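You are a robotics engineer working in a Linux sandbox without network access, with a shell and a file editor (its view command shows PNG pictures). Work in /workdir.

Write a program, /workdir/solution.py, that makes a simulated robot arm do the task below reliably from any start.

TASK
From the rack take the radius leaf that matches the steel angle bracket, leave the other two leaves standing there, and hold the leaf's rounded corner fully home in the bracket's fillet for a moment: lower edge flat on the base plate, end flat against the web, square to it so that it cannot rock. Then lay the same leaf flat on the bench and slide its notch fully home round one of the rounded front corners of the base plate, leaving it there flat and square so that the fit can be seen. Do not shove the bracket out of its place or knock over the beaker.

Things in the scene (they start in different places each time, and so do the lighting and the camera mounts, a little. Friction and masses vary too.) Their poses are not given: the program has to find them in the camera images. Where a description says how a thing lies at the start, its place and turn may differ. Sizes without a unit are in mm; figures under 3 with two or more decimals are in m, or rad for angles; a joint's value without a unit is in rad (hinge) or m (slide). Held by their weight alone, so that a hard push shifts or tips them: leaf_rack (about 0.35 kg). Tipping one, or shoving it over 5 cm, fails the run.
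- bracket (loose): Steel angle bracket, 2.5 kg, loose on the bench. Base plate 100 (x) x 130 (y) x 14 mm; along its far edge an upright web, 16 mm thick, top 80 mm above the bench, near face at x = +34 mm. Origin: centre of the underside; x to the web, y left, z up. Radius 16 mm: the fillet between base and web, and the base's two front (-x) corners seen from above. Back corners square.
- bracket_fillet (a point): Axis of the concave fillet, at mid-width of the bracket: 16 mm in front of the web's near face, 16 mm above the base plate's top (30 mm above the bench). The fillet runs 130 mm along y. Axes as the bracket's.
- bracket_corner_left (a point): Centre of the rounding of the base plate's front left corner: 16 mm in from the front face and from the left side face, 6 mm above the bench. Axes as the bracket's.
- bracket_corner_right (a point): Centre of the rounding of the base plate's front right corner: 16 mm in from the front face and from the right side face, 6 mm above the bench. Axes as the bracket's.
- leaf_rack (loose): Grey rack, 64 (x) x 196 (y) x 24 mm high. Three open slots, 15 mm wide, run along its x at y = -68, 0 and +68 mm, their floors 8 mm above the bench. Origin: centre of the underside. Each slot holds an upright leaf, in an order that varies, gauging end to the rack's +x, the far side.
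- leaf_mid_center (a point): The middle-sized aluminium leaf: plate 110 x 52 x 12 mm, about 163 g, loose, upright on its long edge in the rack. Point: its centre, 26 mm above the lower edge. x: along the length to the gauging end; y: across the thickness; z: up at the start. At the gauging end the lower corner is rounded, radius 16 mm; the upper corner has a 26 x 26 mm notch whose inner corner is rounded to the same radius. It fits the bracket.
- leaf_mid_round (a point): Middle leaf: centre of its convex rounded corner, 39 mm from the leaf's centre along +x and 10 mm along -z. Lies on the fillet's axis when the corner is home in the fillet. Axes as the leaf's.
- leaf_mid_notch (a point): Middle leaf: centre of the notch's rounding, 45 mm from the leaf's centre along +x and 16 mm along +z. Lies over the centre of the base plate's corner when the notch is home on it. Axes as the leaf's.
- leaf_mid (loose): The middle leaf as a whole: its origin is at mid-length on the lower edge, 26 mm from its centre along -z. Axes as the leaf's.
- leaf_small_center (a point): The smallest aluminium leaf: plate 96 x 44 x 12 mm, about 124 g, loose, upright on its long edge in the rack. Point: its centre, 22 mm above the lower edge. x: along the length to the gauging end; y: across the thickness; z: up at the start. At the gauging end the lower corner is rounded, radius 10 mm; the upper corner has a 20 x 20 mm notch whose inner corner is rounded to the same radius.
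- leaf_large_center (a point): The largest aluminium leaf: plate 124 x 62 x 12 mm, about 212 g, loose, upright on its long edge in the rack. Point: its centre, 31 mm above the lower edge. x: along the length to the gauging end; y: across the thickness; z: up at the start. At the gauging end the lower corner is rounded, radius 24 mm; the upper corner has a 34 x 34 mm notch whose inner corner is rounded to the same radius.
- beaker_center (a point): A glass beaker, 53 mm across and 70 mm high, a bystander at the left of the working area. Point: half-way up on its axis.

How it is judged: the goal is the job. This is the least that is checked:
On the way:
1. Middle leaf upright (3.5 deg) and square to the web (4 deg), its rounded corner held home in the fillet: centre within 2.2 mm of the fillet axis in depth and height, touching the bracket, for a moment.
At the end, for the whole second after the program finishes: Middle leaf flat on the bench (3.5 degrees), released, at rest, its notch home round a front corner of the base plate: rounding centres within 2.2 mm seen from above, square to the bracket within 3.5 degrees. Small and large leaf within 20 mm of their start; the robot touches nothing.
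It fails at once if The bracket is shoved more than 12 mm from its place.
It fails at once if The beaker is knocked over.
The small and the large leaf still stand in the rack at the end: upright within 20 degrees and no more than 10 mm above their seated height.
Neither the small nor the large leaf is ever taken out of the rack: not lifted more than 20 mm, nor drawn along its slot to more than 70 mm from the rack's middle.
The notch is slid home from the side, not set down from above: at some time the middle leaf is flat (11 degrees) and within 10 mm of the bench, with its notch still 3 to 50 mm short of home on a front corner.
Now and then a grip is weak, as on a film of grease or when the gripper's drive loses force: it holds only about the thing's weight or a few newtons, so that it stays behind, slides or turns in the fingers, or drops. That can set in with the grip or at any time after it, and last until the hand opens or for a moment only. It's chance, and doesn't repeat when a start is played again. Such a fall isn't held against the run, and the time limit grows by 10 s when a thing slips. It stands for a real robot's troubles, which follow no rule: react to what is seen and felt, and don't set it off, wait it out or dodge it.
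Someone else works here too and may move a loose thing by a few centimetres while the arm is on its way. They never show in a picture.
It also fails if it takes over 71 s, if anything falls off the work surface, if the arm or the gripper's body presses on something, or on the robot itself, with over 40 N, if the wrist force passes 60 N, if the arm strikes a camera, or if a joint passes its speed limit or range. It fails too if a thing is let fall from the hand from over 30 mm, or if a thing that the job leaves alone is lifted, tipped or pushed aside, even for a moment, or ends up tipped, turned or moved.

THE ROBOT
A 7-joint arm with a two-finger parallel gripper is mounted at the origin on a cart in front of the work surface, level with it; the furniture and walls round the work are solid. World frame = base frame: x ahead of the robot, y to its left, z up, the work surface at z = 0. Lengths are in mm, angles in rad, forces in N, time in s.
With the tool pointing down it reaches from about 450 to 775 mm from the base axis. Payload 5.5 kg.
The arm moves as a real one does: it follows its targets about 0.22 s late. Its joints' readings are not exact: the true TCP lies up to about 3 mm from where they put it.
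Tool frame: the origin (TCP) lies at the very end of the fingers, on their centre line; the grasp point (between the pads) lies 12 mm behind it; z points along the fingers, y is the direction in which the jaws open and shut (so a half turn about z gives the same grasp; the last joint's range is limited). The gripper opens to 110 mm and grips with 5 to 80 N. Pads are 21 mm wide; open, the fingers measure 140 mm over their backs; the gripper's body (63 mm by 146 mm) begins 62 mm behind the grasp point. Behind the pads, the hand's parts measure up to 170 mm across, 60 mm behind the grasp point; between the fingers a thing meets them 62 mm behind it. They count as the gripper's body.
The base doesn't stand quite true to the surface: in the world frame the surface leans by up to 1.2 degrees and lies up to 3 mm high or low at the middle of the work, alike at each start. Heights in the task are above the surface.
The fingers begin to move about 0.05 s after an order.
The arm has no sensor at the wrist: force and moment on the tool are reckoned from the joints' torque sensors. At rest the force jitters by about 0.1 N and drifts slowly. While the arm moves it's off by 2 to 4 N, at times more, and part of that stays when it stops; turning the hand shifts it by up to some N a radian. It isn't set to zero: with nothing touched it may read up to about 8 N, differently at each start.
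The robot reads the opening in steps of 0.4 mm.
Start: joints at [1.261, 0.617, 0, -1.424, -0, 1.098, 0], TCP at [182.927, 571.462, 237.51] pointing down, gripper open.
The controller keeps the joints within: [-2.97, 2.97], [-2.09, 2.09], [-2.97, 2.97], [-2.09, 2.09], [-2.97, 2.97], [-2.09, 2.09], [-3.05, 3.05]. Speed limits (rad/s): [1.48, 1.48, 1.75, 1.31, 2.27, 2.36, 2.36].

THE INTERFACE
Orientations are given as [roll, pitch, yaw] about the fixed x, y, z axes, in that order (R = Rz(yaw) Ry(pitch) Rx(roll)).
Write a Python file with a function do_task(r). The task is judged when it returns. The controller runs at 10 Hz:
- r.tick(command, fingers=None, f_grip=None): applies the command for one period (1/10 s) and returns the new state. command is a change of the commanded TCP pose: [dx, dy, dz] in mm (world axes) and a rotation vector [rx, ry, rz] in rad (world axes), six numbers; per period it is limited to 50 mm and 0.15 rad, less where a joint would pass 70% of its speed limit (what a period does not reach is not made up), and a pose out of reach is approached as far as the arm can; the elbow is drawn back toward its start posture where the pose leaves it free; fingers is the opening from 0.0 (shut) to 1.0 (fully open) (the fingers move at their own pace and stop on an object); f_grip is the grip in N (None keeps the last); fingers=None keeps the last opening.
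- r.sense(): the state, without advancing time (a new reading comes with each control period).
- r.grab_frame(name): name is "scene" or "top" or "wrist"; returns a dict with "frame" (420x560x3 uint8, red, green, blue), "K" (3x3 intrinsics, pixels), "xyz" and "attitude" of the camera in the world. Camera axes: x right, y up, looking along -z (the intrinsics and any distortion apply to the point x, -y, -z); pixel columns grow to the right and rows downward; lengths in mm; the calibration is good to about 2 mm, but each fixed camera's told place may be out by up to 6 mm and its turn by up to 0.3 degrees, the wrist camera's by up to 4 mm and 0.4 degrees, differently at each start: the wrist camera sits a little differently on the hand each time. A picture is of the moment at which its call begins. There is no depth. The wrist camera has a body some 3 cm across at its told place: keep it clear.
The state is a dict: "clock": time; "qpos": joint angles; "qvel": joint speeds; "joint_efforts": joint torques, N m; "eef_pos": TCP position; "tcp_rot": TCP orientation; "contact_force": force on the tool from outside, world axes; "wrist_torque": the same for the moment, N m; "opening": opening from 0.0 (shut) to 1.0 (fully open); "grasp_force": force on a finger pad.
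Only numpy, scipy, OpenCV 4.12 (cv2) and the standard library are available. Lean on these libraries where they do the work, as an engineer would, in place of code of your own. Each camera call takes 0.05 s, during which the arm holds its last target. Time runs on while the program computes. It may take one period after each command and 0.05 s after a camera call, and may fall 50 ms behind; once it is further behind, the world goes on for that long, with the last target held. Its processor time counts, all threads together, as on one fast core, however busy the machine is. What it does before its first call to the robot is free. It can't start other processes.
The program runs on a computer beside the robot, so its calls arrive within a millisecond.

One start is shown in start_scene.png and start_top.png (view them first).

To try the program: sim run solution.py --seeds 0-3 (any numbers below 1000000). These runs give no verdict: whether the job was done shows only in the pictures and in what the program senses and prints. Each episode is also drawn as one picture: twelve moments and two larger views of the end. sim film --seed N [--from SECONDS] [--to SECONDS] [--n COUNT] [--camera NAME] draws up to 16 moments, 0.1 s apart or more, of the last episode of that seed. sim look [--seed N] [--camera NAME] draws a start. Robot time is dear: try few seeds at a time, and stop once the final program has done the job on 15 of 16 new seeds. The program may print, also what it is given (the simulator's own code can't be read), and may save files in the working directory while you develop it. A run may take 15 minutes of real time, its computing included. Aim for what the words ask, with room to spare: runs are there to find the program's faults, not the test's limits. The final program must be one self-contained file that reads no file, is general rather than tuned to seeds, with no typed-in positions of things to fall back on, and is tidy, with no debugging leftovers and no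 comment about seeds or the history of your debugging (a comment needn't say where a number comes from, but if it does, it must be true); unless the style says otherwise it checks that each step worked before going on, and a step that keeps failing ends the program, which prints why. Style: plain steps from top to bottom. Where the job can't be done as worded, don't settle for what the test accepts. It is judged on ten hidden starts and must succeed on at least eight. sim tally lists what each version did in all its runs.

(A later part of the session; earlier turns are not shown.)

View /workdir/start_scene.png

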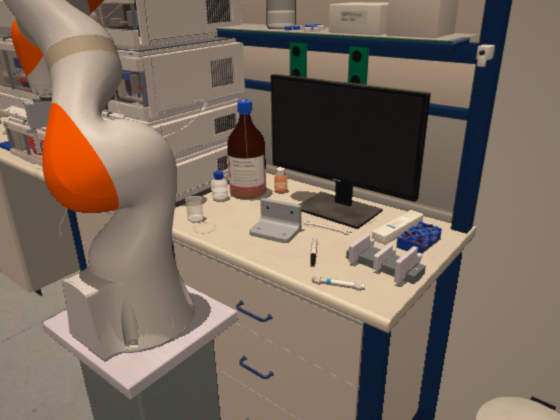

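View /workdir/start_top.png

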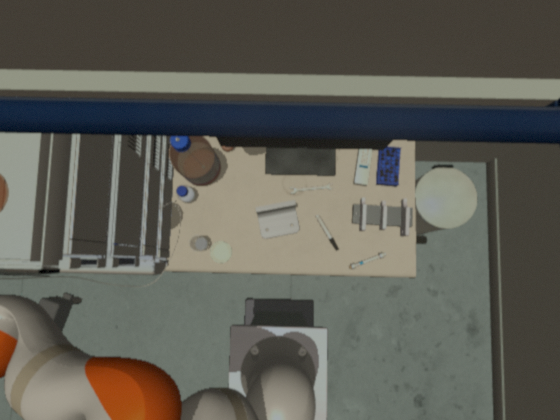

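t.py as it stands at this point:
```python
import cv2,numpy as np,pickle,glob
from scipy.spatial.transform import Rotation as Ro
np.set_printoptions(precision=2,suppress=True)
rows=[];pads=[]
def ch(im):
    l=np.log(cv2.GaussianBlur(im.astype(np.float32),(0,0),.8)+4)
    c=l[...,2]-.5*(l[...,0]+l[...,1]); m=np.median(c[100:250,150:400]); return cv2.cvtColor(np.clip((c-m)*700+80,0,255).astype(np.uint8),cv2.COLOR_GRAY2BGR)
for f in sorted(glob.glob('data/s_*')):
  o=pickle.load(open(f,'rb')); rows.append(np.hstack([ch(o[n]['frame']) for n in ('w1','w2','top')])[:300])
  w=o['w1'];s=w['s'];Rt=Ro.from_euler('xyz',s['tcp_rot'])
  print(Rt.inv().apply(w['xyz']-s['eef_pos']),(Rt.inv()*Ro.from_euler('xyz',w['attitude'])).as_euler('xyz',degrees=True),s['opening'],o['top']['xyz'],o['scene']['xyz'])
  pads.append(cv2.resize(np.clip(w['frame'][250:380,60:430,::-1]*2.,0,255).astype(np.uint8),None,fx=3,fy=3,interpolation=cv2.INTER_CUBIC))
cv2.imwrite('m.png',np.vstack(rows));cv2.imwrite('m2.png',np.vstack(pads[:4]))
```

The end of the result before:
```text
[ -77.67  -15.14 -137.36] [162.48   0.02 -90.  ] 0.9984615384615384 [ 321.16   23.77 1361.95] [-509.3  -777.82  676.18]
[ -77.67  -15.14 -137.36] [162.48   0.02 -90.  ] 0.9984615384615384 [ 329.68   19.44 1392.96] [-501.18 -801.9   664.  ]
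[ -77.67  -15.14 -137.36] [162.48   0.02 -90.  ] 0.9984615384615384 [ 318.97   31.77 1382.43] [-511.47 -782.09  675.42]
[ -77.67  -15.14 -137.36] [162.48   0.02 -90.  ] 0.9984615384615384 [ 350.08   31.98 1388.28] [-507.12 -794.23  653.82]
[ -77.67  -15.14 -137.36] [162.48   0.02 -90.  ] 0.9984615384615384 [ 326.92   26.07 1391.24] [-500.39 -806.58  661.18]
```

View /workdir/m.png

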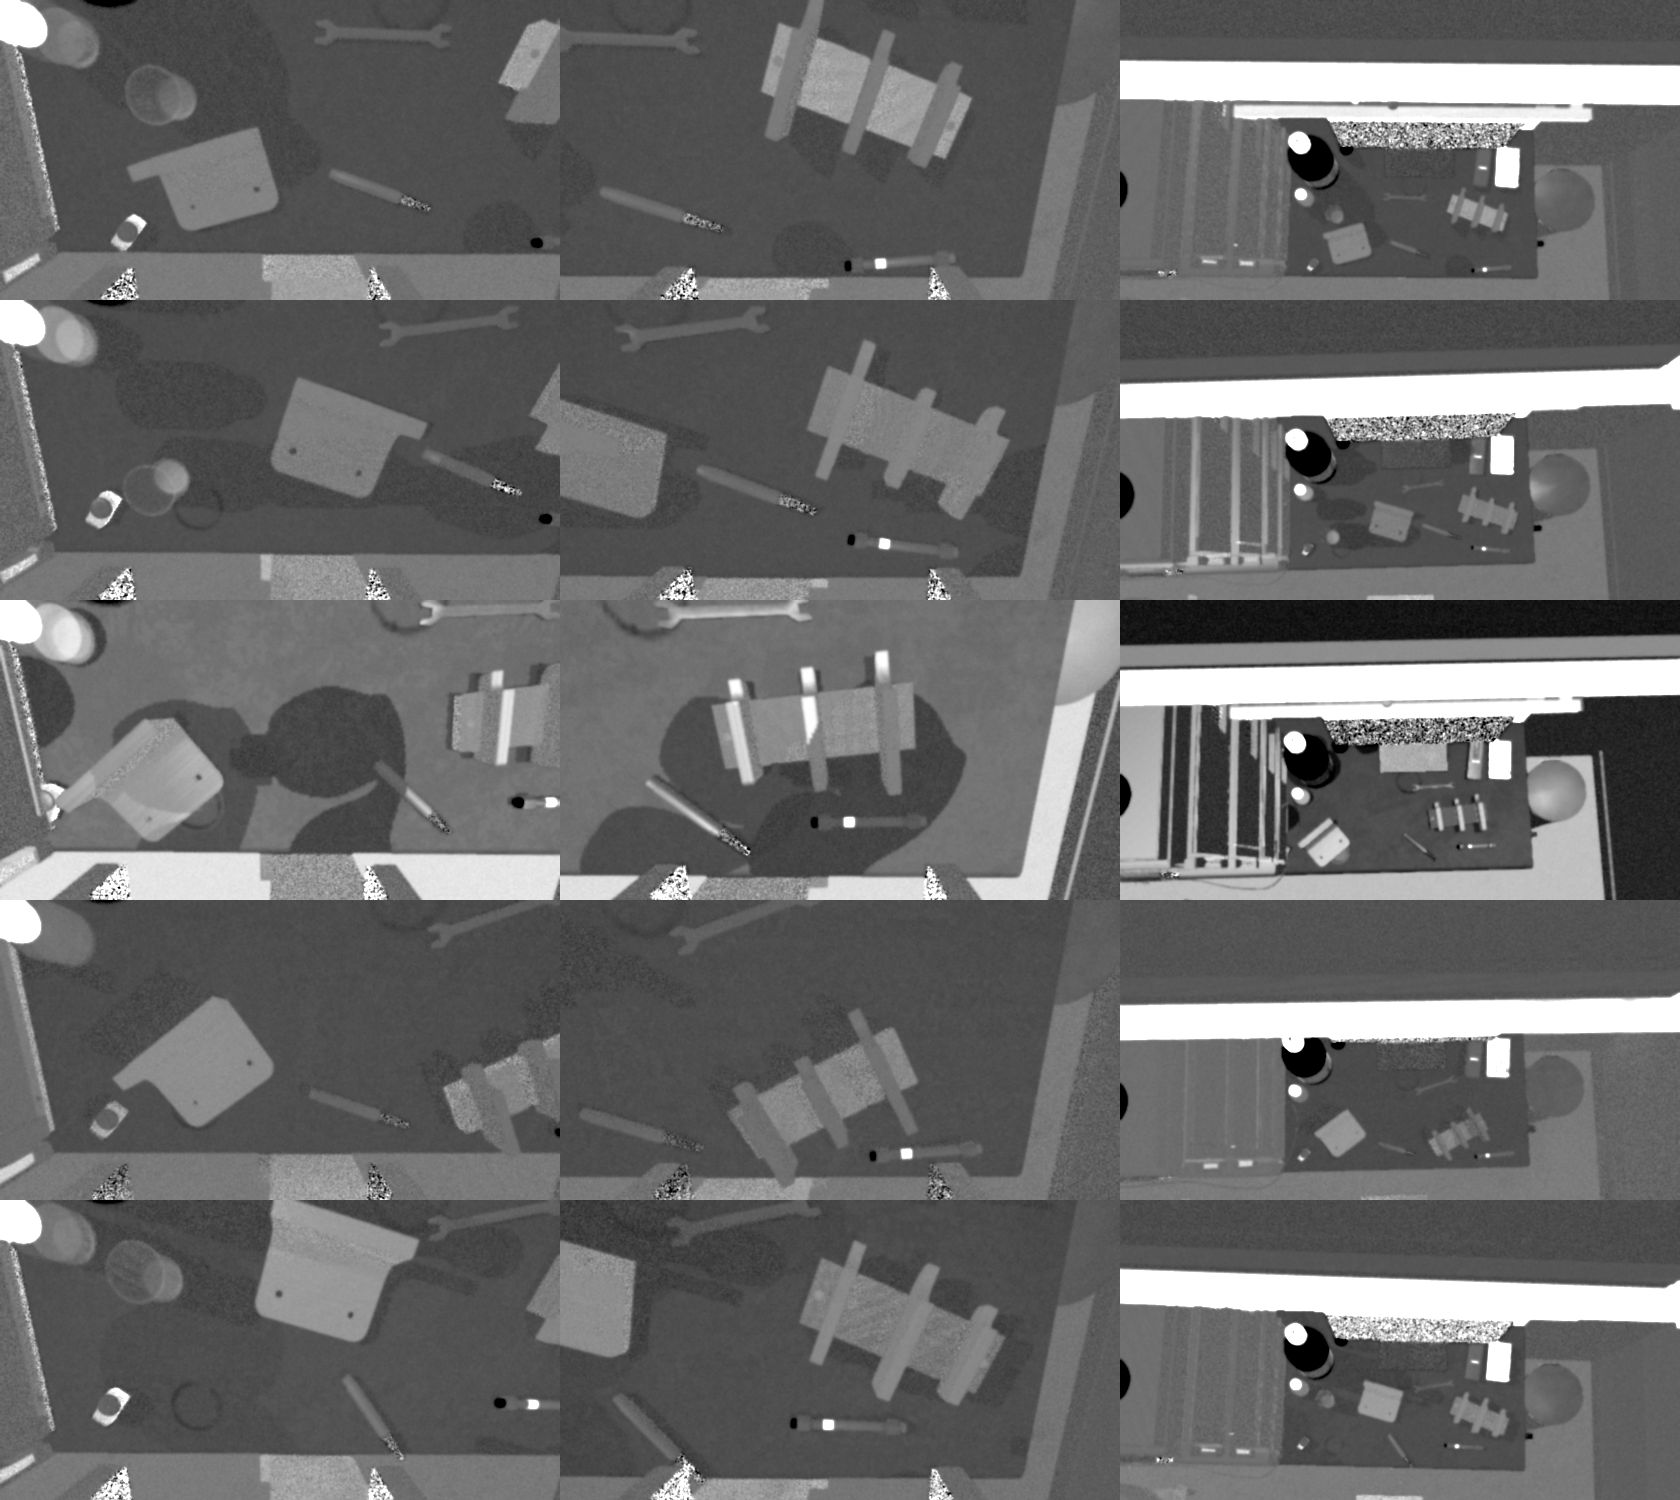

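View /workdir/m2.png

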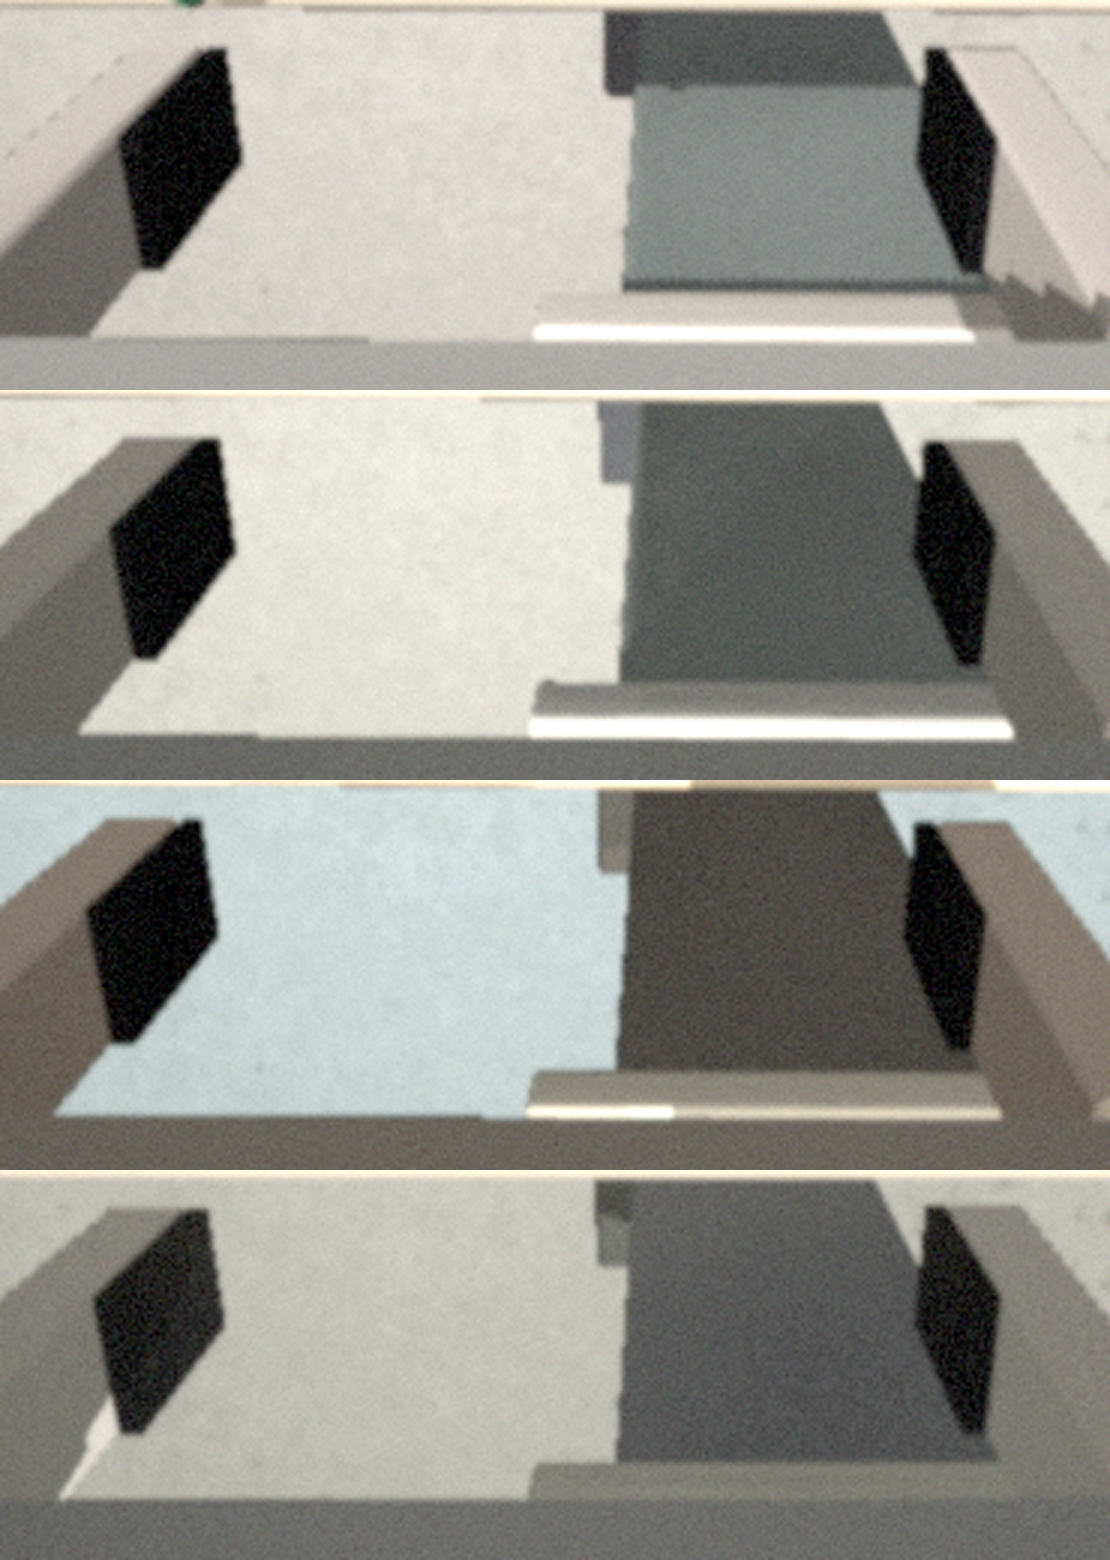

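```bash
cd /workdir; cat > vis.py <<'E'
import itertools

import cv2
import numpy as np
from scipy.optimize import least_squares
from scipy.spatial.transform import Rotation

cv2.setNumThreads(1)

# ---------------------------------------------------------------- poses (4x4, mm)


def pose(x=0.0, y=0.0, z=0.0, roll=0.0, pitch=0.0, yaw=0.0):
    T = np.eye(4)
    T[:3, :3] = Rotation.from_euler("xyz", [roll, pitch, yaw]).as_matrix()
    T[:3, 3] = x, y, z
    return T


inv = np.linalg.inv


def apply(T, points):
    return np.asarray(points) @ T[:3, :3].T + T[:3, 3]


def heading(T):
    return np.arctan2(T[1, 0], T[0, 0])


def rotvec(T):
    return Rotation.from_matrix(T[:3, :3]).as_rotvec()


# ---------------------------------------------------------------- shapes (lists of convex parts)


def box(xs, ys, zs):
    return np.array(list(itertools.product(xs, ys, zs)), float)


def arc(a, b, radius, start, stop):
    t = np.radians(np.linspace(start, stop, 6))
    return [(a + radius * c, b + radius * s) for c, s in zip(np.cos(t), np.sin(t))]


def slab(outline, half):
    """An outline in x and z, drawn out along y."""
    return np.array([(x, y, z) for x, z in outline for y in (-half, half)], float)


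def cove(corner, curve, half):
    """The material between a sharp inner corner and its rounding."""
    return [slab([corner, p, q], half) for p, q in zip(curve, curve[1:])]


def leaf_shape(length, height, radius):
    """Origin at mid-length on the lower edge."""
    end, notch = length / 2, radius + 10
    x, z = end - notch, height - notch
    lower = [(-end, 0), *arc(end - radius, radius, radius, -90, 0), (end, z), (-end, z)]
    return [slab(lower, 6), box((-end, x), (-6, 6), (0, height)),
            *cove((x, z), arc(x + radius, z + radius, radius, 180, 270), 6)]


def placed(T, shape):
    return [apply(T, part) for part in shape]


SMALL, LEAF, LARGE = leaf_shape(96, 44, 10), leaf_shape(110, 52, 16), leaf_shape(124, 62, 24)
PLATE = [(50, 65), *arc(-34, 49, 16, 90, 180), *arc(-34, -49, 16, 180, 270), (50, -65)]
BRACKET = [np.array([(x, y, z) for x, y in PLATE for z in (0, 14)], float),
           box((34, 50), (-65, 65), (0, 80)), *cove((34, 14), arc(18, 30, 16, -90, 0), 65)]
RACK = [box((-32, 32), (-98, 98), (0, 24))]
SLOTS = [pose(y=y, z=8) for y in (-68, 0, 68)]


def loaded_rack(leaves):
    return RACK + [part for slot, leaf in zip(SLOTS, leaves) for part in placed(slot, leaf[:2])]


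def pads(gap,L=24,t=3):
    return [box((-10.5, 10.5), (s * gap / 2, s * (gap / 2 + t)), (-L, 0)) for s in (-1, 1)]


def hand(gap):
    fingers = [box((-11, 11), (s * gap / 2, s * (gap / 2 + 17)), (-74, 0)) for s in (-1, 1)]
    return fingers + [box((-32, 32), (-85, 85), (-110, -72))]


# ---------------------------------------------------------------- pictures


class View:
    """One picture, with the camera's pose (x right, y down, z ahead)."""

    def __init__(self, shot, camera=None, hidden=()):
        if camera is None:
            camera = pose(*shot["xyz"], *shot["attitude"]) @ pose(roll=np.pi)
        self.camera, self.hidden = camera, list(hidden)
        self.P = np.asarray(shot["K"]) @ inv(camera)[:3]
        self.rgb = cv2.GaussianBlur(shot["frame"].astype(np.float32), (0, 0), 0.7) + 4

    def project(self, points):
        h = points @ self.P[:, :3].T + self.P[:, 3]
        return h[..., :2] / np.maximum(h[..., 2:], 1.0)

    def sample(self, image, pixels):
        return cv2.remap(image, pixels.astype(np.float32), None, cv2.INTER_LINEAR,
                         borderMode=cv2.BORDER_REPLICATE)

    def hull(self, part):
        """A convex part's outline: corner indices, corner pixels and the sides' outward normals."""
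        pixels = self.project(part)
        order = cv2.convexHull(pixels.astype(np.float32), returnPoints=False).ravel()
        side = np.roll(pixels[order], -1, 0) - pixels[order]
        normals = side[:, ::-1] * [1, -1] / (np.linalg.norm(side, axis=1, keepdims=True) + 1e-9)
        return order, pixels[order], normals

    def covers(self, parts, pixels, margin=0.0):
        covered = np.zeros(len(pixels), bool)
        for part in parts:
            _, corners, normals = self.hull(part)
            covered |= (pixels @ normals.T - (corners * normals).sum(1) < margin).all(1)
        return covered

    def silhouette(self, shape, T, spacing=4.0, hidden=()):
        """Points of the shape (in its own frame) on its visible outline, and the outline's normals."""
        parts = placed(T, shape)
        points, normals = [], []
        for part, seen in zip(shape, parts):
            order, corners, outward = self.hull(seen)
            lengths = np.linalg.norm(np.roll(corners, -1, 0) - corners, axis=1)
            along = np.arange(spacing / 2, lengths.sum(), spacing)
            side = np.searchsorted(np.cumsum(lengths), along)
            share = (np.cumsum(lengths)[side] - along)[:, None] / lengths[side, None]
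            points.append(share * part[order[side]] + (1 - share) * part[np.roll(order, -1)[side]])
            normals.append(outward[side])
        points, normals = np.vstack(points), np.vstack(normals)
        pixels = self.project(apply(T, points))
        keep = ~self.covers(parts, pixels + 0.2 * normals)
        keep &= ~self.covers(self.hidden + list(hidden), pixels, 4.0)
        keep &= ((pixels > 4) & (pixels < np.array(self.rgb.shape[1::-1]) - 5)).all(1)
        return points[keep], normals[keep]


def blueness(rgb):
    """Higher on metal, glass and plastic than on the yellowish bench, in light or in shadow."""
    return np.log(rgb[..., 2] / rgb[..., 1])


def metal_edge(inner, outer):
    shade = np.abs(np.log(inner.sum(-1) / outer.sum(-1)))
    tint = blueness(inner) - blueness(outer)
    return np.maximum(tint, -0.3 * tint) / 0.06 + 0.6 * shade / (shade + 0.2)


def black_edge(inner, outer):
    return (outer - inner).mean(-1) / 20 * (inner.mean(-1) < 40)


def find_edges(view, pixels, normals, reach, strength):
    """Offset along each normal to the strongest edge within reach, and that edge's strength."""
    offsets = np.arange(-reach - 1.5, reach + 1.6, 0.5)
    lines = pixels[:, None] + offsets[:, None] * normals[:, None]
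    across = normals[:, None, ::-1] * [1, -1]
    profile = np.mean([view.sample(view.rgb, lines + k * across) for k in (-2, -1, 0, 1, 2)], 0)
    response = strength(profile[:, :-4], profile[:, 4:])
    best = response[:, 1:-1].argmax(1) + 1
    before, peak, after = (response[np.arange(len(best)), best + k] for k in (-1, 0, 1))
    shift = np.clip(0.5 * (before - after) / np.minimum(before - 2 * peak + after, -1e-6), -1, 1)
    return offsets[best + 2] + 0.5 * shift, peak


def fit(view, shape, T, slack, hidden=(), strength=metal_edge, reaches=(7, 4, 2)):
    """Refine a pose so that the shape's outline lies on the picture's edges.

    slack: how far the pose is expected to be off along and about its own axes (0 holds that axis).
    Returns the pose and the share of the outline that found an edge."""
    slack = np.asarray(slack, float)
    free = slack > 0
    x = np.zeros(free.sum())

    def moved(x):
        change = np.zeros(6)
        change[free] = x * slack[free]
        return T @ pose(*change)

    for reach in reaches:
        points, normals = view.silhouette(shape, moved(x), hidden=hidden)
        if len(points) < 12:
            return T, 0.0
        pixels = view.project(apply(moved(x), points))
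        offsets, peak = find_edges(view, pixels, normals, reach, strength)
        edges = pixels + offsets[:, None] * normals
        weight = np.clip(peak, 0, 1)

        def misses(x):
            return ((view.project(apply(moved(x), points)) - edges) * normals).sum(1)

        x = least_squares(lambda x: np.r_[weight * misses(x), 0.5 * x], x, loss="cauchy",
                          f_scale=reach / 4, xtol=1e-3, ftol=1e-3, max_nfev=12).x
    return moved(x), float(np.mean((np.abs(misses(x)) < 1.0) & (peak > 0.35)))


def search(view, shape, T, xs, ys, yaws, band, hidden=()):
    """The best of a grid of poses round T: bluer just inside the outline than just outside it."""
    blue = cv2.GaussianBlur(blueness(view.rgb), (0, 0), band / 2)
    shifts = box(xs, ys, [0])
    steps = (shifts @ T[:3, :3].T @ view.P[:, :3].T).astype(np.float32)
    best = -np.inf, T
    for yaw in yaws:
        turned = T @ pose(yaw=yaw)
        points, normals = view.silhouette(shape, turned, 2 * band, hidden)
        if len(points) < 8:
            continue
        h = (apply(turned, points) @ view.P[:, :3].T + view.P[:, 3]).astype(np.float32)
        pixels = (h[:, :2] + steps[:, None, :2]) / (h[:, 2:] + steps[:, None, 2:])
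        normals = (band * normals).astype(np.float32)
        contrast = view.sample(blue, pixels - normals) - view.sample(blue, pixels + normals)
        scores = np.clip(contrast, -0.05, 0.05).mean(1) / 0.05
        if scores.max() > best[0]:
            best = scores.max(), T @ pose(*shifts[scores.argmax()], yaw=yaw)
    return best[1], float(best[0])


def span(half, step):
    return np.arange(-(half // step), half // step + 1) * step
E
cat > dbg.py <<'E'
from vis import *
np.set_printoptions(precision=2,suppress=True,linewidth=150)
def draw(v,items,k=2):
    im=cv2.resize(np.clip(v.rgb[...,::-1]*1.4,0,255).astype(np.uint8),None,fx=k,fy=k,interpolation=cv2.INTER_CUBIC)
    for sh,T in items:
        p,n=v.silhouette(sh,T)
        for q in v.project(apply(T,p)): cv2.circle(im,tuple(((q+.5)*k-.5).round().astype(int)),1,(0,0,255),-1)
    return im
def st(T): return np.r_[T[:3,3],np.degrees(Rotation.from_matrix(T[:3,:3]).as_euler('xyz'))]
E
cat > t.py <<'E'
from dbg import *
import pickle,glob,time
rows=[]
for f in sorted(glob.glob('data/s_*')):
  o=pickle.load(open(f,'rb'))
  t=time.time();top=View(o['top'])
  B,sb=search(top,BRACKET[:2],pose(500,80),span(150,7),span(250,7),span(.85,.12),1.5)
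  RK=loaded_rack([LEAF]*3)
  R,sr=search(top,RK,pose(490,-200),span(150,7),span(200,7),span(.75,.12),1.5)
  print('top',st(B),sb,st(R),sr,time.time()-t)
  w=o['w1'];s=w['s'];H=pose(*s['eef_pos'],*s['tcp_rot']);v=View(w)
  for L,tt in [(24,3),(24,4),(22,3),(26,3),(24,2),(25,3)]:
    H2,q=fit(v,pads(110*s['opening'],L,tt),H,[3,3,3,.005,.005,.005],strength=black_edge,reaches=(12,6,3,2))
    print(L,tt,st(inv(H)@H2),q)
  H2,q=fit(v,pads(110*s['opening']),H,[3,3,3,.005,.005,.005],strength=black_edge,reaches=(12,6,3,2))
  M=inv(H2)@v.camera
  ims=[]
  for n,sh,T in (('w1',BRACKET,B),('w2',RK,R)):
    w=o[n];s=w['s'];H=pose(*s['eef_pos'],*s['tcp_rot']);v=View(w,H@M,placed(H,hand(110)))
    t=time.time()
    T,sc=search(v,sh,T,span(45,4),span(45,4),span(.25,.06),3)
    if n=='w2':
      res=[(fit(v,loaded_rack(p),T,[5,5,3,0,0,.05]),p) for p in itertools.permutations([SMALL,LEAF,LARGE])]
      print([round(r[0][1],2) for r in res]); sh=loaded_rack(max(res,key=lambda r:r[0][1])[1])
    T6,q6=fit(v,sh,T,[5,5,5,.03,.03,.05])
    T,q=fit(v,sh,T,[5,5,3,0,0,.05])
    print(n,sc,st(T),q,st(T6),q6,time.time()-t)
    ims.append(draw(v,[(sh,T),(pads(110),H)])[:700])
  rows.append(np.hstack(ims))
cv2.imwrite('m.png',np.vstack(rows[:3]))
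E
python3 t.py
```

View /workdir/m.png

```text
top [416.   171.     0.     0.     0.    13.75] 0.9620994329452515 [ 532.   -256.      0.      0.      0.    -20.63] 0.5863156318664551 0.272296667098999
24 3 [ 2.88 -0.86 -0.83  0.08 -0.04  0.15] 0.8620689655172413
24 4 [ 4.22 -0.62  0.86  0.51  0.02  0.04] 0.6666666666666666
22 3 [ 2.87 -0.85 -2.84  0.12 -0.01  0.16] 0.7142857142857143
26 3 [ 2.8  -0.89  0.97  0.26  0.06  0.05] 0.9438202247191011
24 2 [ 1.94 -1.1  -2.75  0.05 -0.04  0.21] 0.7176470588235294
25 3 [ 2.86 -0.9   0.02  0.51  0.11 -0.04] 0.9770114942528736
w1 0.950341522693634 [421.74 172.67  -2.69   0.     0.    15.92] 0.9854014598540146 [421.71 172.68  -2.77  -0.33   0.15  15.96] 0.9855072463768116 0.07707047462463379
[0.71, 0.63, 0.59, 0.62, 0.53, 0.61]
w2 0.7079657912254333 [ 536.07 -250.18   -2.15    0.      0.    -19.16] 0.7051282051282052 [ 535.97 -250.15   -2.13   -0.02    0.26  -19.15] 0.6978723404255319 0.2287125587463379
top [472.    38.     0.     0.     0.   -20.63] 0.8077315092086792 [ 504.   -298.      0.      0.      0.    -20.63] 0.7283080220222473 0.2720170021057129
24 3 [ 2.27 -0.31 -1.75  0.24 -0.04  0.22] 0.7931034482758621
24 4 [ 3.8  -0.08 -0.13  0.55  0.01 -0.03] 0.6853932584269663
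22 3 [ 2.21 -0.29 -3.86  0.42 -0.01  0.18] 0.6470588235294118
26 3 [ 2.65 -0.34  0.02  0.04  0.12  0.04] 0.7777777777777778
24 2 [ 1.56 -0.55 -3.65 -0.05  0.02  0.12] 0.6627906976744186
25 3 [ 2.58 -0.34 -0.83  0.26  0.    0.04] 0.8426966292134831
w1 0.9891582727432251 [467.23  35.44  -2.32   0.     0.   -18.04] 1.0 [466.91  35.52  -3.01   0.83   0.35 -18.  ] 1.0 0.05292630195617676
[0.7, 0.64, 0.83, 0.68, 0.7, 0.61]
w2 0.7746028304100037 [ 497.36 -293.26   -1.66    0.      0.    -20.5 ] 0.8318181818181818 [ 497.84 -293.41   -2.24    0.05   -1.11  -20.47] 0.8385650224215246 0.25238990783691406
top [416.   234.     0.     0.     0.    41.25] 1.0 [ 504.   -207.      0.      0.      0.      6.88] 0.860641598701477 0.28009486198425293
24 3 [ 0.35  1.61 -3.12  0.13 -0.02  0.35] 0.8295454545454546
24 4 [ 1.68  1.89 -1.55  0.72 -0.   -0.05] 0.7
22 3 [ 0.26  1.62 -5.13  0.19 -0.07  0.3 ] 0.6976744186046512
26 3 [ 0.64  1.57 -1.3   0.06  0.12  0.26] 0.8901098901098901
24 2 [-0.39  1.32 -5.03  0.11  0.03  0.22] 0.6477272727272727
25 3 [ 0.49  1.59 -2.19  0.4   0.03  0.1 ] 1.0
w1 1.0 [415.55 241.22  -3.55   0.     0.    39.  ] 0.7966101694915254 [415.21 241.23  -3.76  -1.38   0.35  38.71] 0.8907563025210085 0.06707215309143066
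[0.62, 0.57, 0.6, 0.61, 0.68, 0.75]
w2 0.8096178770065308 [ 503.12 -201.87   -1.89    0.      0.      6.43] 0.7543103448275862 [ 503.56 -201.74   -2.04    0.2    -1.2     6.42] 0.7619047619047619 0.19713997840881348
top [437.   171.     0.     0.     0.    34.38] 0.996509850025177 [ 434.  -214.     0.     0.     0.    27.5] 0.48668888211250305 0.2086031436920166
24 3 [-0.62  0.08 -3.8   0.   -0.07 -0.09] 0.9325842696629213
24 4 [ 0.59  0.33 -2.16  0.15 -0.05 -0.14] 0.6666666666666666
22 3 [-0.81  0.09 -5.86  0.09 -0.14 -0.01] 0.735632183908046
26 3 [-0.51  0.07 -2.03 -0.17  0.06 -0.01] 0.8913043478260869
24 2 [-1.54 -0.18 -5.72 -0.11 -0.08 -0.01] 0.7045454545454546
25 3 [-0.52  0.06 -2.91  0.02  0.06 -0.08] 0.9777777777777777
w1 0.9985731244087219 [436.04 180.16  -1.23   0.     0.    36.  ] 1.0 [435.31 180.1   -2.89  -0.16   0.76  35.95] 1.0 0.0650327205657959
[0.48, 0.49, 0.54, 0.49, 0.59, 0.51]
w2 0.6182978749275208 [ 429.21 -206.05   -2.91    0.      0.     27.42] 0.586046511627907 [ 428.82 -206.05   -3.23    0.85    1.86   27.14] 0.641860465116279 0.16807889938354492
top [535.    45.     0.     0.     0.   -13.75] 1.0 [ 504.   -291.      0.      0.      0.    -20.63] 0.8155616521835327 0.19924044609069824
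24 3 [ 0.29 -0.1  -5.44  0.21  0.12  0.24] 0.8777777777777778
24 4 [ 1.7   0.11 -3.92  0.58  0.05  0.17] 0.6923076923076923
22 3 [ 0.48 -0.13 -7.52  0.2   0.18  0.21] 0.7386363636363636
26 3 [ 0.55 -0.18 -3.69  0.12  0.1   0.25] 0.8817204301075269
24 2 [-0.36 -0.39 -7.35  0.02  0.14  0.33] 0.7333333333333333
25 3 [ 0.33 -0.13 -4.56  0.48  0.06  0.08] 0.9456521739130435
w1 1.0 [531.86  52.4   -0.62   0.     0.   -15.18] 0.9590163934426229 [531.49  52.42  -1.71   0.42   0.68 -15.16] 1.0 0.08423304557800293
[0.71, 0.85, 0.67, 0.78, 0.66, 0.62]
w2 0.7974257469177246 [ 501.33 -286.61   -1.86    0.      0.    -21.19] 0.8547008547008547 [ 501.73 -286.7    -1.83    0.26   -0.98  -21.13] 0.8326180257510729 0.2493455410003662
```

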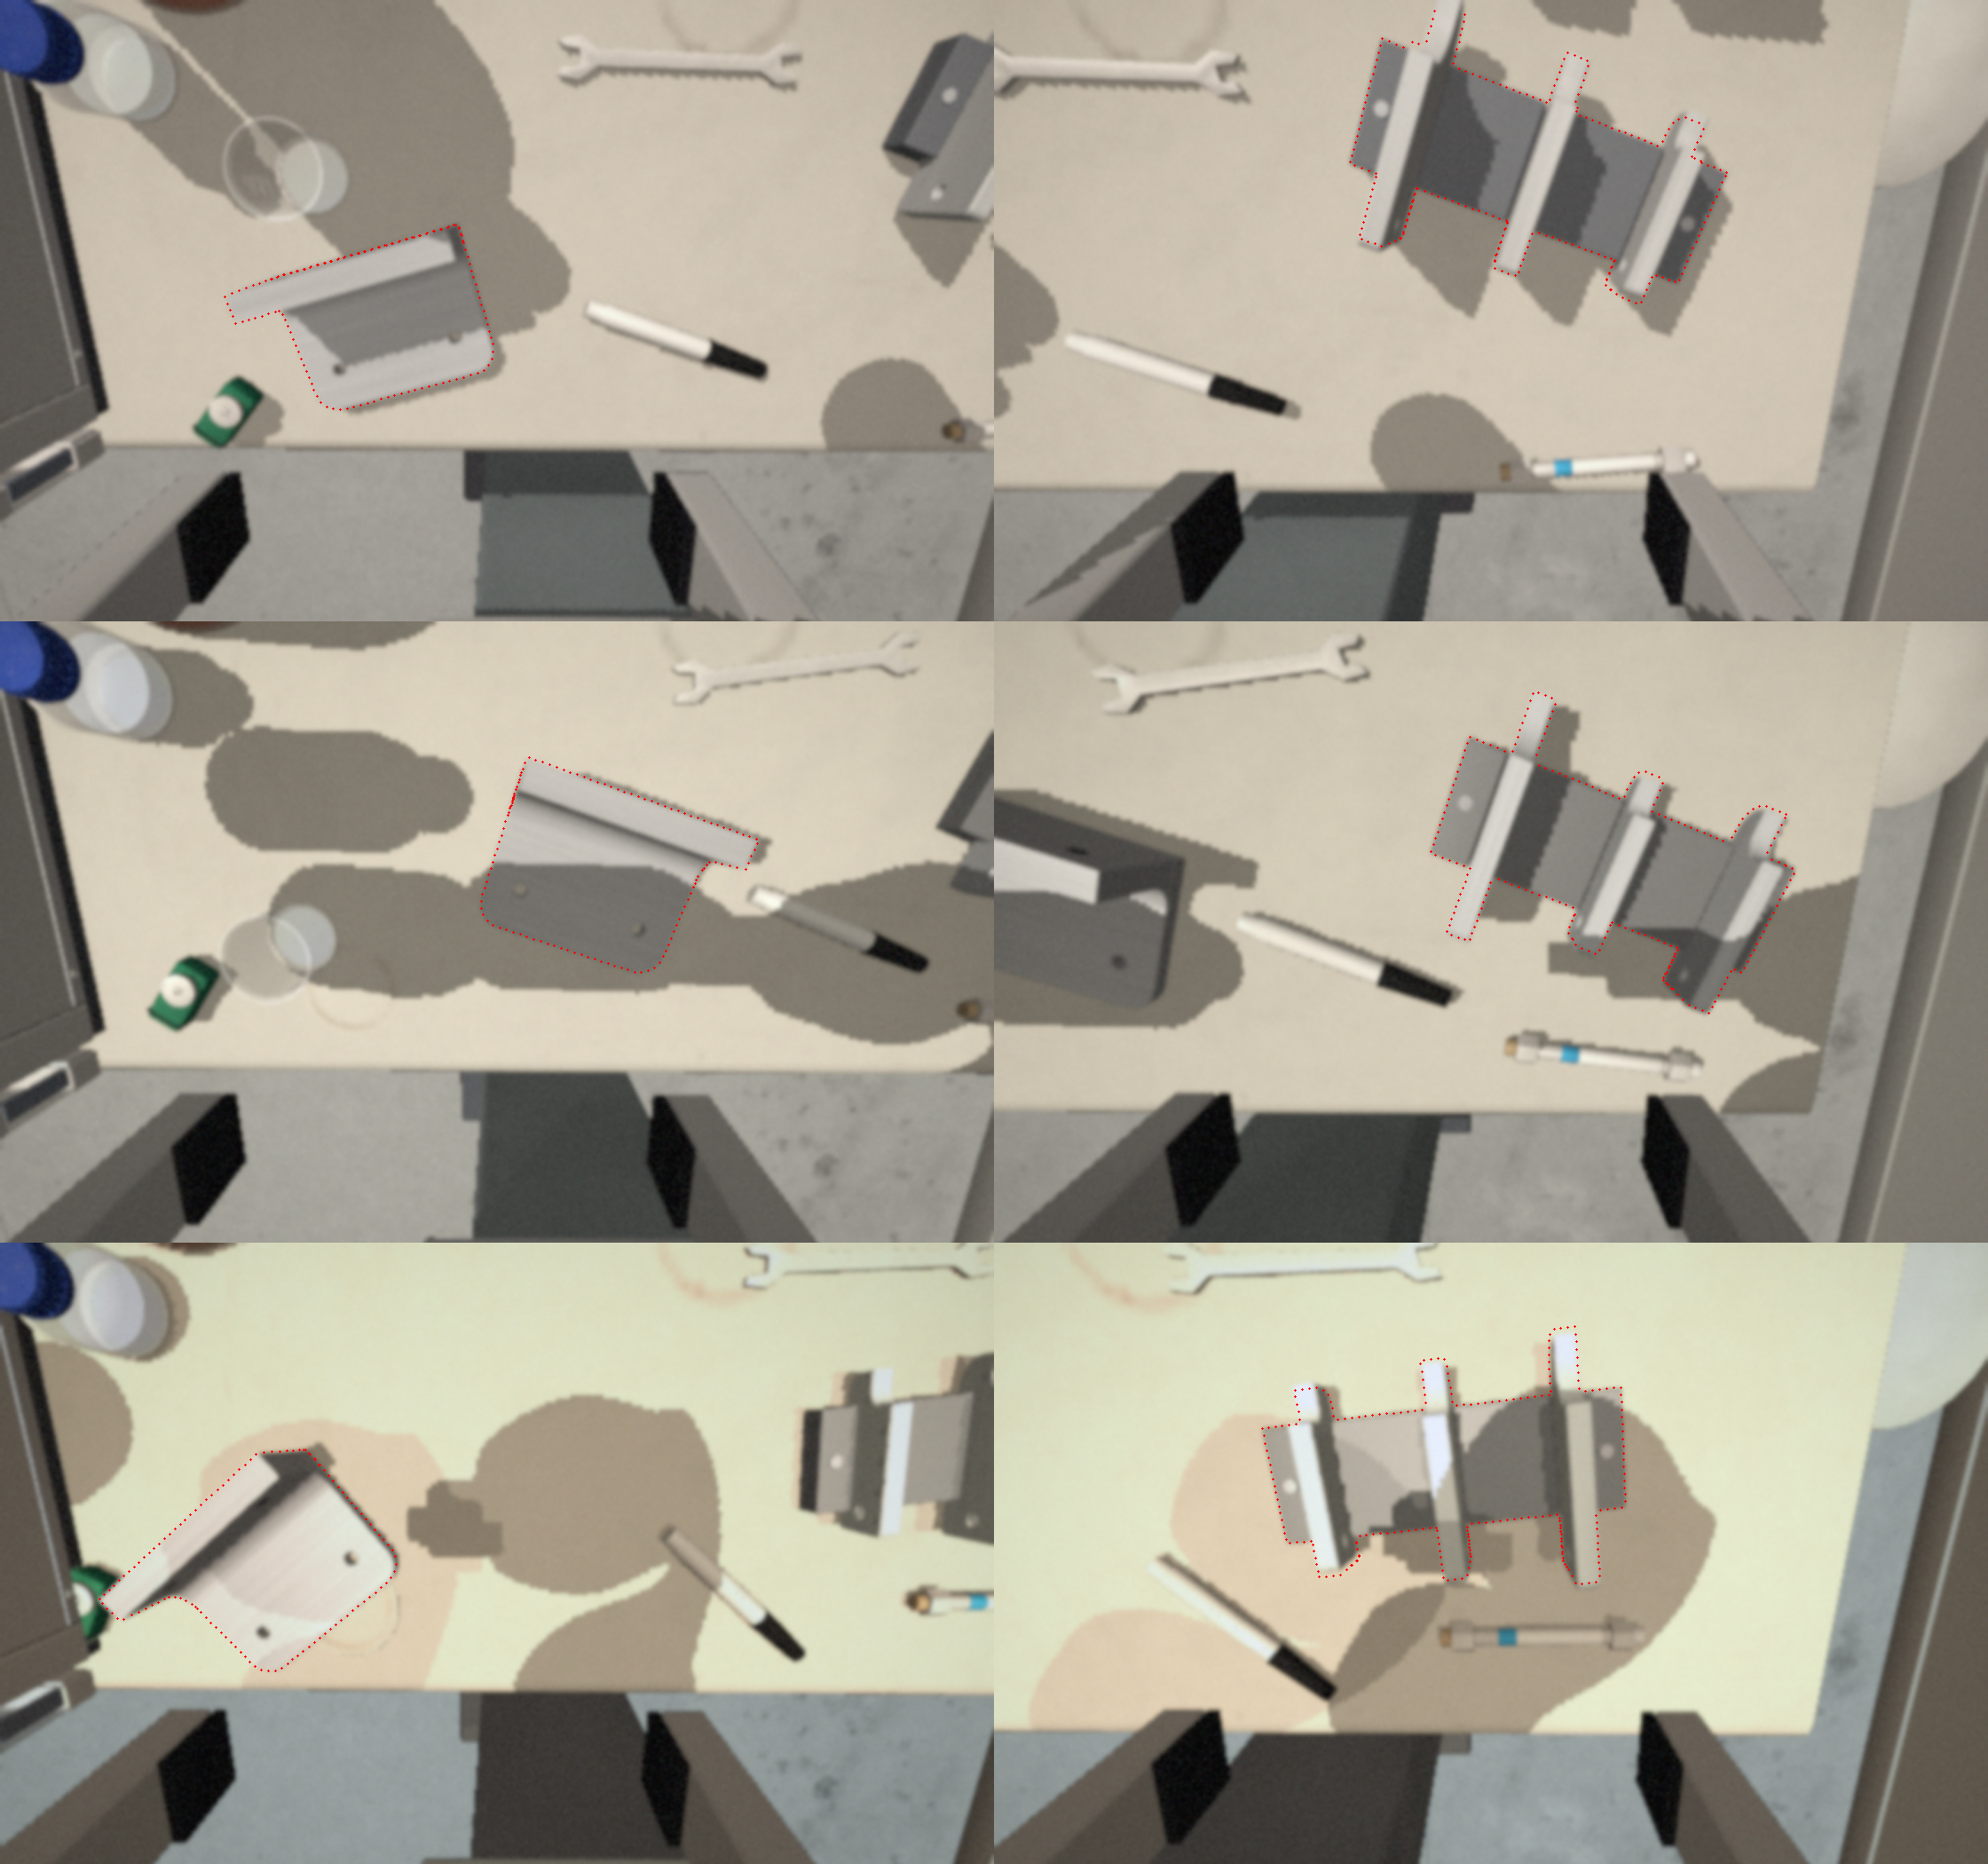

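```bash
cd /workdir; python3 - <<'E'
s=open('vis.py').read()
a=s.index('def pads(');b=s.index('# ---------------------------------------------------------------- pictures')
s=s[:a]+'''# The hand frame is the tool frame turned so that z points up the fingers and x to the camera.
TOOL_TO_HAND = pose(pitch=np.pi)


def pads(gap):
    return [box((-10.5, 10.5), (s * gap / 2, s * (gap / 2 + 3)), (0, 25)) for s in (-1, 1)]


def hand_shape(gap):
    fingers = [box((-11, 11), (s * gap / 2, s * (gap / 2 + 17)), (0, 74)) for s in (-1, 1)]
    return fingers + [box((-32, 32), (-85, 85), (72, 110))]


'''+s[b:]
open('vis.py','w').write(s)
E
cat > main1.py <<'E'

class Failure(Exception):
    pass

WRIST = 284.0

def reachable(T, margin=0.0):
    return 420 + margin <= np.hypot(*apply(T, [0, 0, WRIST])[:2]) <= 770

class Arm:
    def __init__(self, r):
        self.r = r
        self.state = r.sense()
        self.target = self.hand
        self.mount = None

    @property
    def hand(self):
        return pose(*self.state["eef_pos"], *self.state["tcp_rot"]) @ TOOL_TO_HAND

    @property
    def gap(self):
        return 110 * self.state["opening"]

    @property
    def force(self):
        return np.array(self.state["contact_force"])

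    def tick(self, target=None, gap=None, grip=None):
        target = self.target if target is None else target
        command = np.r_[target[:3, 3] - self.target[:3, 3], rotvec(target @ inv(self.target))]
        self.state = self.r.tick(command, None if gap is None else gap / 110, grip)
        self.target = target

    def move(self, goal, speed=280.0, gap=None):
        def polar(T):
            x, y, z = T[:3, 3]
            return np.r_[np.hypot(x, y), np.arctan2(y, x), z, Rotation.from_matrix(T[:3, :3]).as_euler("xyz")]
        a, b = polar(self.target), polar(goal)
        d = b - a
        length = np.linalg.norm([d[0], d[1] * max(a[0], b[0]), d[2]]) + WRIST * np.hypot(d[3], d[4])
        cruise = max(length / speed, abs(d[5]) / 1.2, abs(d[5] - d[1]) / 1.3)
        count = max(1, int(np.ceil(10 * cruise)))
        rates = np.convolve(np.ones(count), np.ones(3 if count > 2 else 2))
        for share in np.cumsum(rates) / rates.sum():
            radius, bearing, *rest = a + share * d
            self.tick(pose(radius * np.cos(bearing), radius * np.sin(bearing), *rest), gap)

    def settle(self):
        for _ in range(12):
            before = self.hand
            self.tick()
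            change = inv(before) @ self.hand
            if np.linalg.norm(change[:3, 3]) < 0.4 and np.linalg.norm(rotvec(change)) < 0.003:
                break

    def jaws(self, gap, grip=None):
        self.tick(gap=gap, grip=grip)
        for _ in range(10):
            before = self.gap
            self.tick()
            if abs(self.gap - before) < 0.5:
                break

    def press(self, direction, travel, force=8.0, step=0.4):
        rest = self.force
        for _ in range(int(travel / step)):
            self.tick(pose(*(step * direction)) @ self.target)
            push = (rest - self.force) @ direction
            log('  press', (self.target[:3,3]-self.hand[:3,3])@direction, push, self.force-rest)
            if push > force:
                for i in range(4):
                    self.tick();log('  hold', (self.target[:3,3]-self.hand[:3,3])@direction, (rest - self.force) @ direction, self.force-rest)
                return True
        return False

    def look(self):
        shot = self.r.grab_frame("wrist")
        told = View(shot).camera
        hand = told @ inv(self.told_mount)
        v = View(shot, hand @ self.mount, placed(hand, hand_shape(self.gap)))
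        v.hand = hand
        return v

    def calibrate(self):
        view = View(self.r.grab_frame("wrist"))
        self.told_mount = inv(self.hand) @ view.camera
        seen, q = fit(view, pads(self.gap), self.hand, [3, 3, 3, .003, .003, .003], strength=black_edge, reaches=(14, 7, 3, 2))
        self.mount = inv(seen) @ view.camera
        log('cal', inv(self.hand) @ seen, q)

def level(T):
    return pose(*T[:3, 3], yaw=heading(T))

def locate(view, shape, guess, reach, hidden=()):
    T, s = search(view, shape, guess, span(reach, 4), span(reach, 4), span(0.3, 0.06), 3, hidden)
    T, q = fit(view, shape, T, [5, 5, 3, .01, .01, .05], hidden)
    log('locate', T, s, q); show(view,[(shape,T)])
    return T

def do_task(r):
    arm = Arm(r)
    top = View(r.grab_frame("top"))
    arm.calibrate()
    arm.move(pose(125, 325, 350, yaw=1.2))
    B, sb = search(top, BRACKET[:2], pose(500, 80), span(150, 7), span(250, 7), span(.85, .12), 1.5)
    R, sr = search(top, loaded_rack([LEAF] * 3), pose(490, -200), span(150, 7), span(200, 7), span(.75, .12), 1.5)
    arm.move(pose(307, 168, 350, yaw=0.5))
    arm.move(pose(max(B[0,3]-20,430), min(B[1,3],120), 230)); arm.settle()
    B = locate(arm.look(), BRACKET, B, 48)
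    arm.move(level(R) @ pose(0,0,150)); arm.settle()
    v = arm.look()
    R = locate(v, loaded_rack([LEAF] * 3), R, 48)
    res = []
    for slot in SLOTS:
        res.append([fit(v, sh, R @ slot, [4, 1, 0, 0, 0, .01]) for sh in (SMALL, LEAF, LARGE)])
        log([round(q,2) for _, q in res[-1]])
    order = max(itertools.permutations(range(3)), key=lambda p: sum(res[i][k][1] for i, k in enumerate(p)))
    L = res[order.index(1)][1][0]
    log('leaf', L, inv(R) @ L)
    G = pose(-6, 0, 21)
    arm.move(level(L) @ pose(-6,0,75), gap=50); arm.settle()
    v = arm.look()
    L2, q = fit(v, LEAF, L, [4, 4, 2, 0, 0, .03]); log('leaf', L2, q); show(v,[(LEAF,L2)])
    L = level(L2)
    arm.move(L @ G, 150); arm.settle()
    v = arm.look(); L2, q = fit(v, LEAF, L, [4, 4, 2, 0, 0, .03]); log('leaf', L2, q); show(v,[(LEAF,L2)])
    arm.jaws(0, 40); log('gap', arm.gap, arm.state['grasp_force'], arm.force)
    def held():
        v = arm.look(); T, q = fit(v, LEAF, v.hand @ inv(G), [3, 1, 2, 0, .03, .005]); log('held', inv(v.hand) @ T, q); show(v,[(LEAF,T)]); return v,T
    held()
    arm.move(pose(z=80) @ arm.target); arm.settle(); log(arm.force, arm.target[:3,3]-arm.hand[:3,3]); held()
    home = pose(-21, 0, 14)
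    arm.move(level(B) @ home @ pose(-15, 0, 75) @ G); arm.settle()
    v, T = held()
    B = locate(v, BRACKET, B, 48, placed(T, LEAF))
    arm.move(level(B) @ home @ pose(-5, 0, 5) @ G, 150); arm.settle()
    v, T = held()
    B = locate(v, BRACKET, B, 4, placed(T, LEAF)); log('rel', inv(B @ home) @ T)
    arm.press(np.array([0, 0, -1.]), 10)
    v, T = held(); log('rel', inv(B @ home) @ T)
    arm.move(pose(z=.7) @ arm.target); arm.settle()
    arm.press(level(B)[:3, 0], 10, 7)
    v, T = held()
    B = locate(v, BRACKET, B, 4, placed(T, LEAF)); log('rel', inv(B @ home) @ T)
    arm.move(arm.target @ pose(-6, 0, 2)); arm.move(arm.target @ pose(0, 0, 25))
    # right corner, across
    Hm = level(B) @ pose(-34, -49, 6) @ pose(yaw=np.pi/2) @ pose(roll=np.pi/2) @ pose(-45, 0, -42)
    start = Hm @ pose(-12, 0, -8)
    side = -1
    stand = start @ pose(-25,0,25) @ inv(pose(0, 6*side, 6, roll=-side*np.pi/2))
    log('stand', stand, reachable(stand @ G))
    arm.move(stand @ pose(0,0,40) @ G); arm.move(stand @ pose(0,0,4) @ G); arm.settle(); held()
    arm.press(np.array([0, 0, -1.]), 10, 5)
    arm.jaws(24)
    arm.move(stand @ pose(-6, 0, 36)); arm.move(stand @ pose(-6, side*20, 36), 40); arm.settle()
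    show(arm.look(),[])
    for k in np.linspace(30, 90, 15):
        t = np.radians(k); ahead=np.radians(min(k+8,90))
        arm.tick(stand @ pose(-6, side*20, max(5, 52*np.cos(ahead)-14)), gap=2*(52*np.sin(t)-14)+(k>85)*6)
    arm.settle()
    v = arm.look()
    F = stand @ pose(0, 6*side, 6, roll=-side*np.pi/2)
    F2, q = fit(v, LEAF, F, [8, 2, 8, .0, .1, 0], reaches=(14,7,4,2)); log('flat', inv(F) @ F2, q); show(v,[(LEAF,F2)])
E
cat > dev.py <<'E'

# ---- development harness
import pickle as _pk, time as _t, os as _os
np.set_printoptions(precision=2,suppress=True,linewidth=170)
_S={'r':None,'ims':[],'rec':[]}
def _st(T): return np.r_[T[:3,3],np.degrees(Rotation.from_matrix(T[:3,:3]).as_euler('xyz'))]
def log(*a):
    print('%.1f'%_S['r'].sense()['clock'],*[_st(x) if isinstance(x,np.ndarray) and x.shape==(4,4) else round(float(x),2) if isinstance(x,(float,np.floating)) else x for x in a])
def show(v,items): _S['ims'].append((_S['r'].sense()['clock'],v.rgb,v.P,v.camera,v.hidden,items))
class _R:
    def __init__(s,r): s.r=r
    def sense(s): return s.r.sense()
    def tick(s,c,f=None,g=None):
        x=s.r.tick(c,f,g);_S['rec'].append(('t',np.array(c),f,g,x));return x
    def grab_frame(s,n):
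        x=s.r.grab_frame(n);_S['rec'].append(('f',n,x,s.r.sense()));return x
_do=do_task
def do_task(r):
    _S['r']=r;_S['ims']=[];_S['rec']=[]
    try: _do(_R(r))
    finally:
        tag='%06d'%int.from_bytes(_os.urandom(2),'big')
        print('tag',tag,'t',r.sense()['clock'])
        _pk.dump(([(c,(i-4).round().astype(np.uint8),*x) for c,i,*x in _S['ims']],_S['rec']),open('data/r_%s.pkl'%tag,'wb'))
E
cat > sheet.py <<'E'
import sys,pickle
from vis import *
ims,rec=pickle.load(open('data/r_%06d.pkl'%int(sys.argv[1]),'rb'))
sel=[int(a) for a in sys.argv[2:]] or range(len(ims))
k=2 if len(sel)<=4 else 1
out=[]
for i in sel:
    c,rgb,P,cam,hid,items=ims[i]
    v=View.__new__(View);v.rgb=rgb.astype(np.float32);v.P=P;v.camera=cam;v.hidden=hid
    im=cv2.resize(np.clip(v.rgb[...,::-1]*1.4,0,255).astype(np.uint8),None,fx=k,fy=k,interpolation=cv2.INTER_CUBIC)
    for sh,T in items:
        p,n=v.silhouette(sh,T)
        for q in v.project(apply(T,p)): cv2.circle(im,tuple(((q+.5)*k-.5).round().astype(int)),k-1,(0,0,255),-1)
    cv2.putText(im,'%d t=%.1f'%(i,c),(5,18),0,.6,(255,0,0),2);out.append(im[:370*k])
n=2 if k==2 else 4 if len(out)>9 else 3
while len(out)%n: out.append(out[0]*0)
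cv2.imwrite('m.png',np.vstack([np.hstack(out[i:i+n]) for i in range(0,len(out),n)]))
E
cat vis.py main1.py dev.py > run1.py; sim run run1.py --seeds 1
```

```text
seed 1: stopped at 8.77 s: the force at the wrist passed 60 N (8.77 s, 0.13 s of it while the program computed)
  peaks (forces smoothed over 0.04 s; joint_speed as a share of its limit): {'wrist_N': 101.54, 'joint_speed': 0.48}
  printed:
    0.1 cal [-1.64  3.02  2.26 -0.73  0.03 -0.02] 0.74
    4.3 locate [540.09 120.03  -2.92   0.92   0.06   4.98] 0.83 0.97
    6.7 locate [ 391.61 -221.82   -2.04    0.25    0.33   -0.25] 0.49 0.53
    6.7 [0.4, 0.36, 0.19]
    6.7 [0.58, 0.73, 0.6]
    6.7 [0.32, 0.52, 0.33]
    6.7 leaf [ 391.17 -152.92    6.26    0.25    0.33   -0.49] [-0.79 68.93  8.    0.    0.   -0.25]
    8.0 leaf [ 389.76 -154.36   -4.44    0.25    0.33   -0.29] 0.55
seed 1 drawn, picture: /workdir/pics/film_8_1.png
1 run
```

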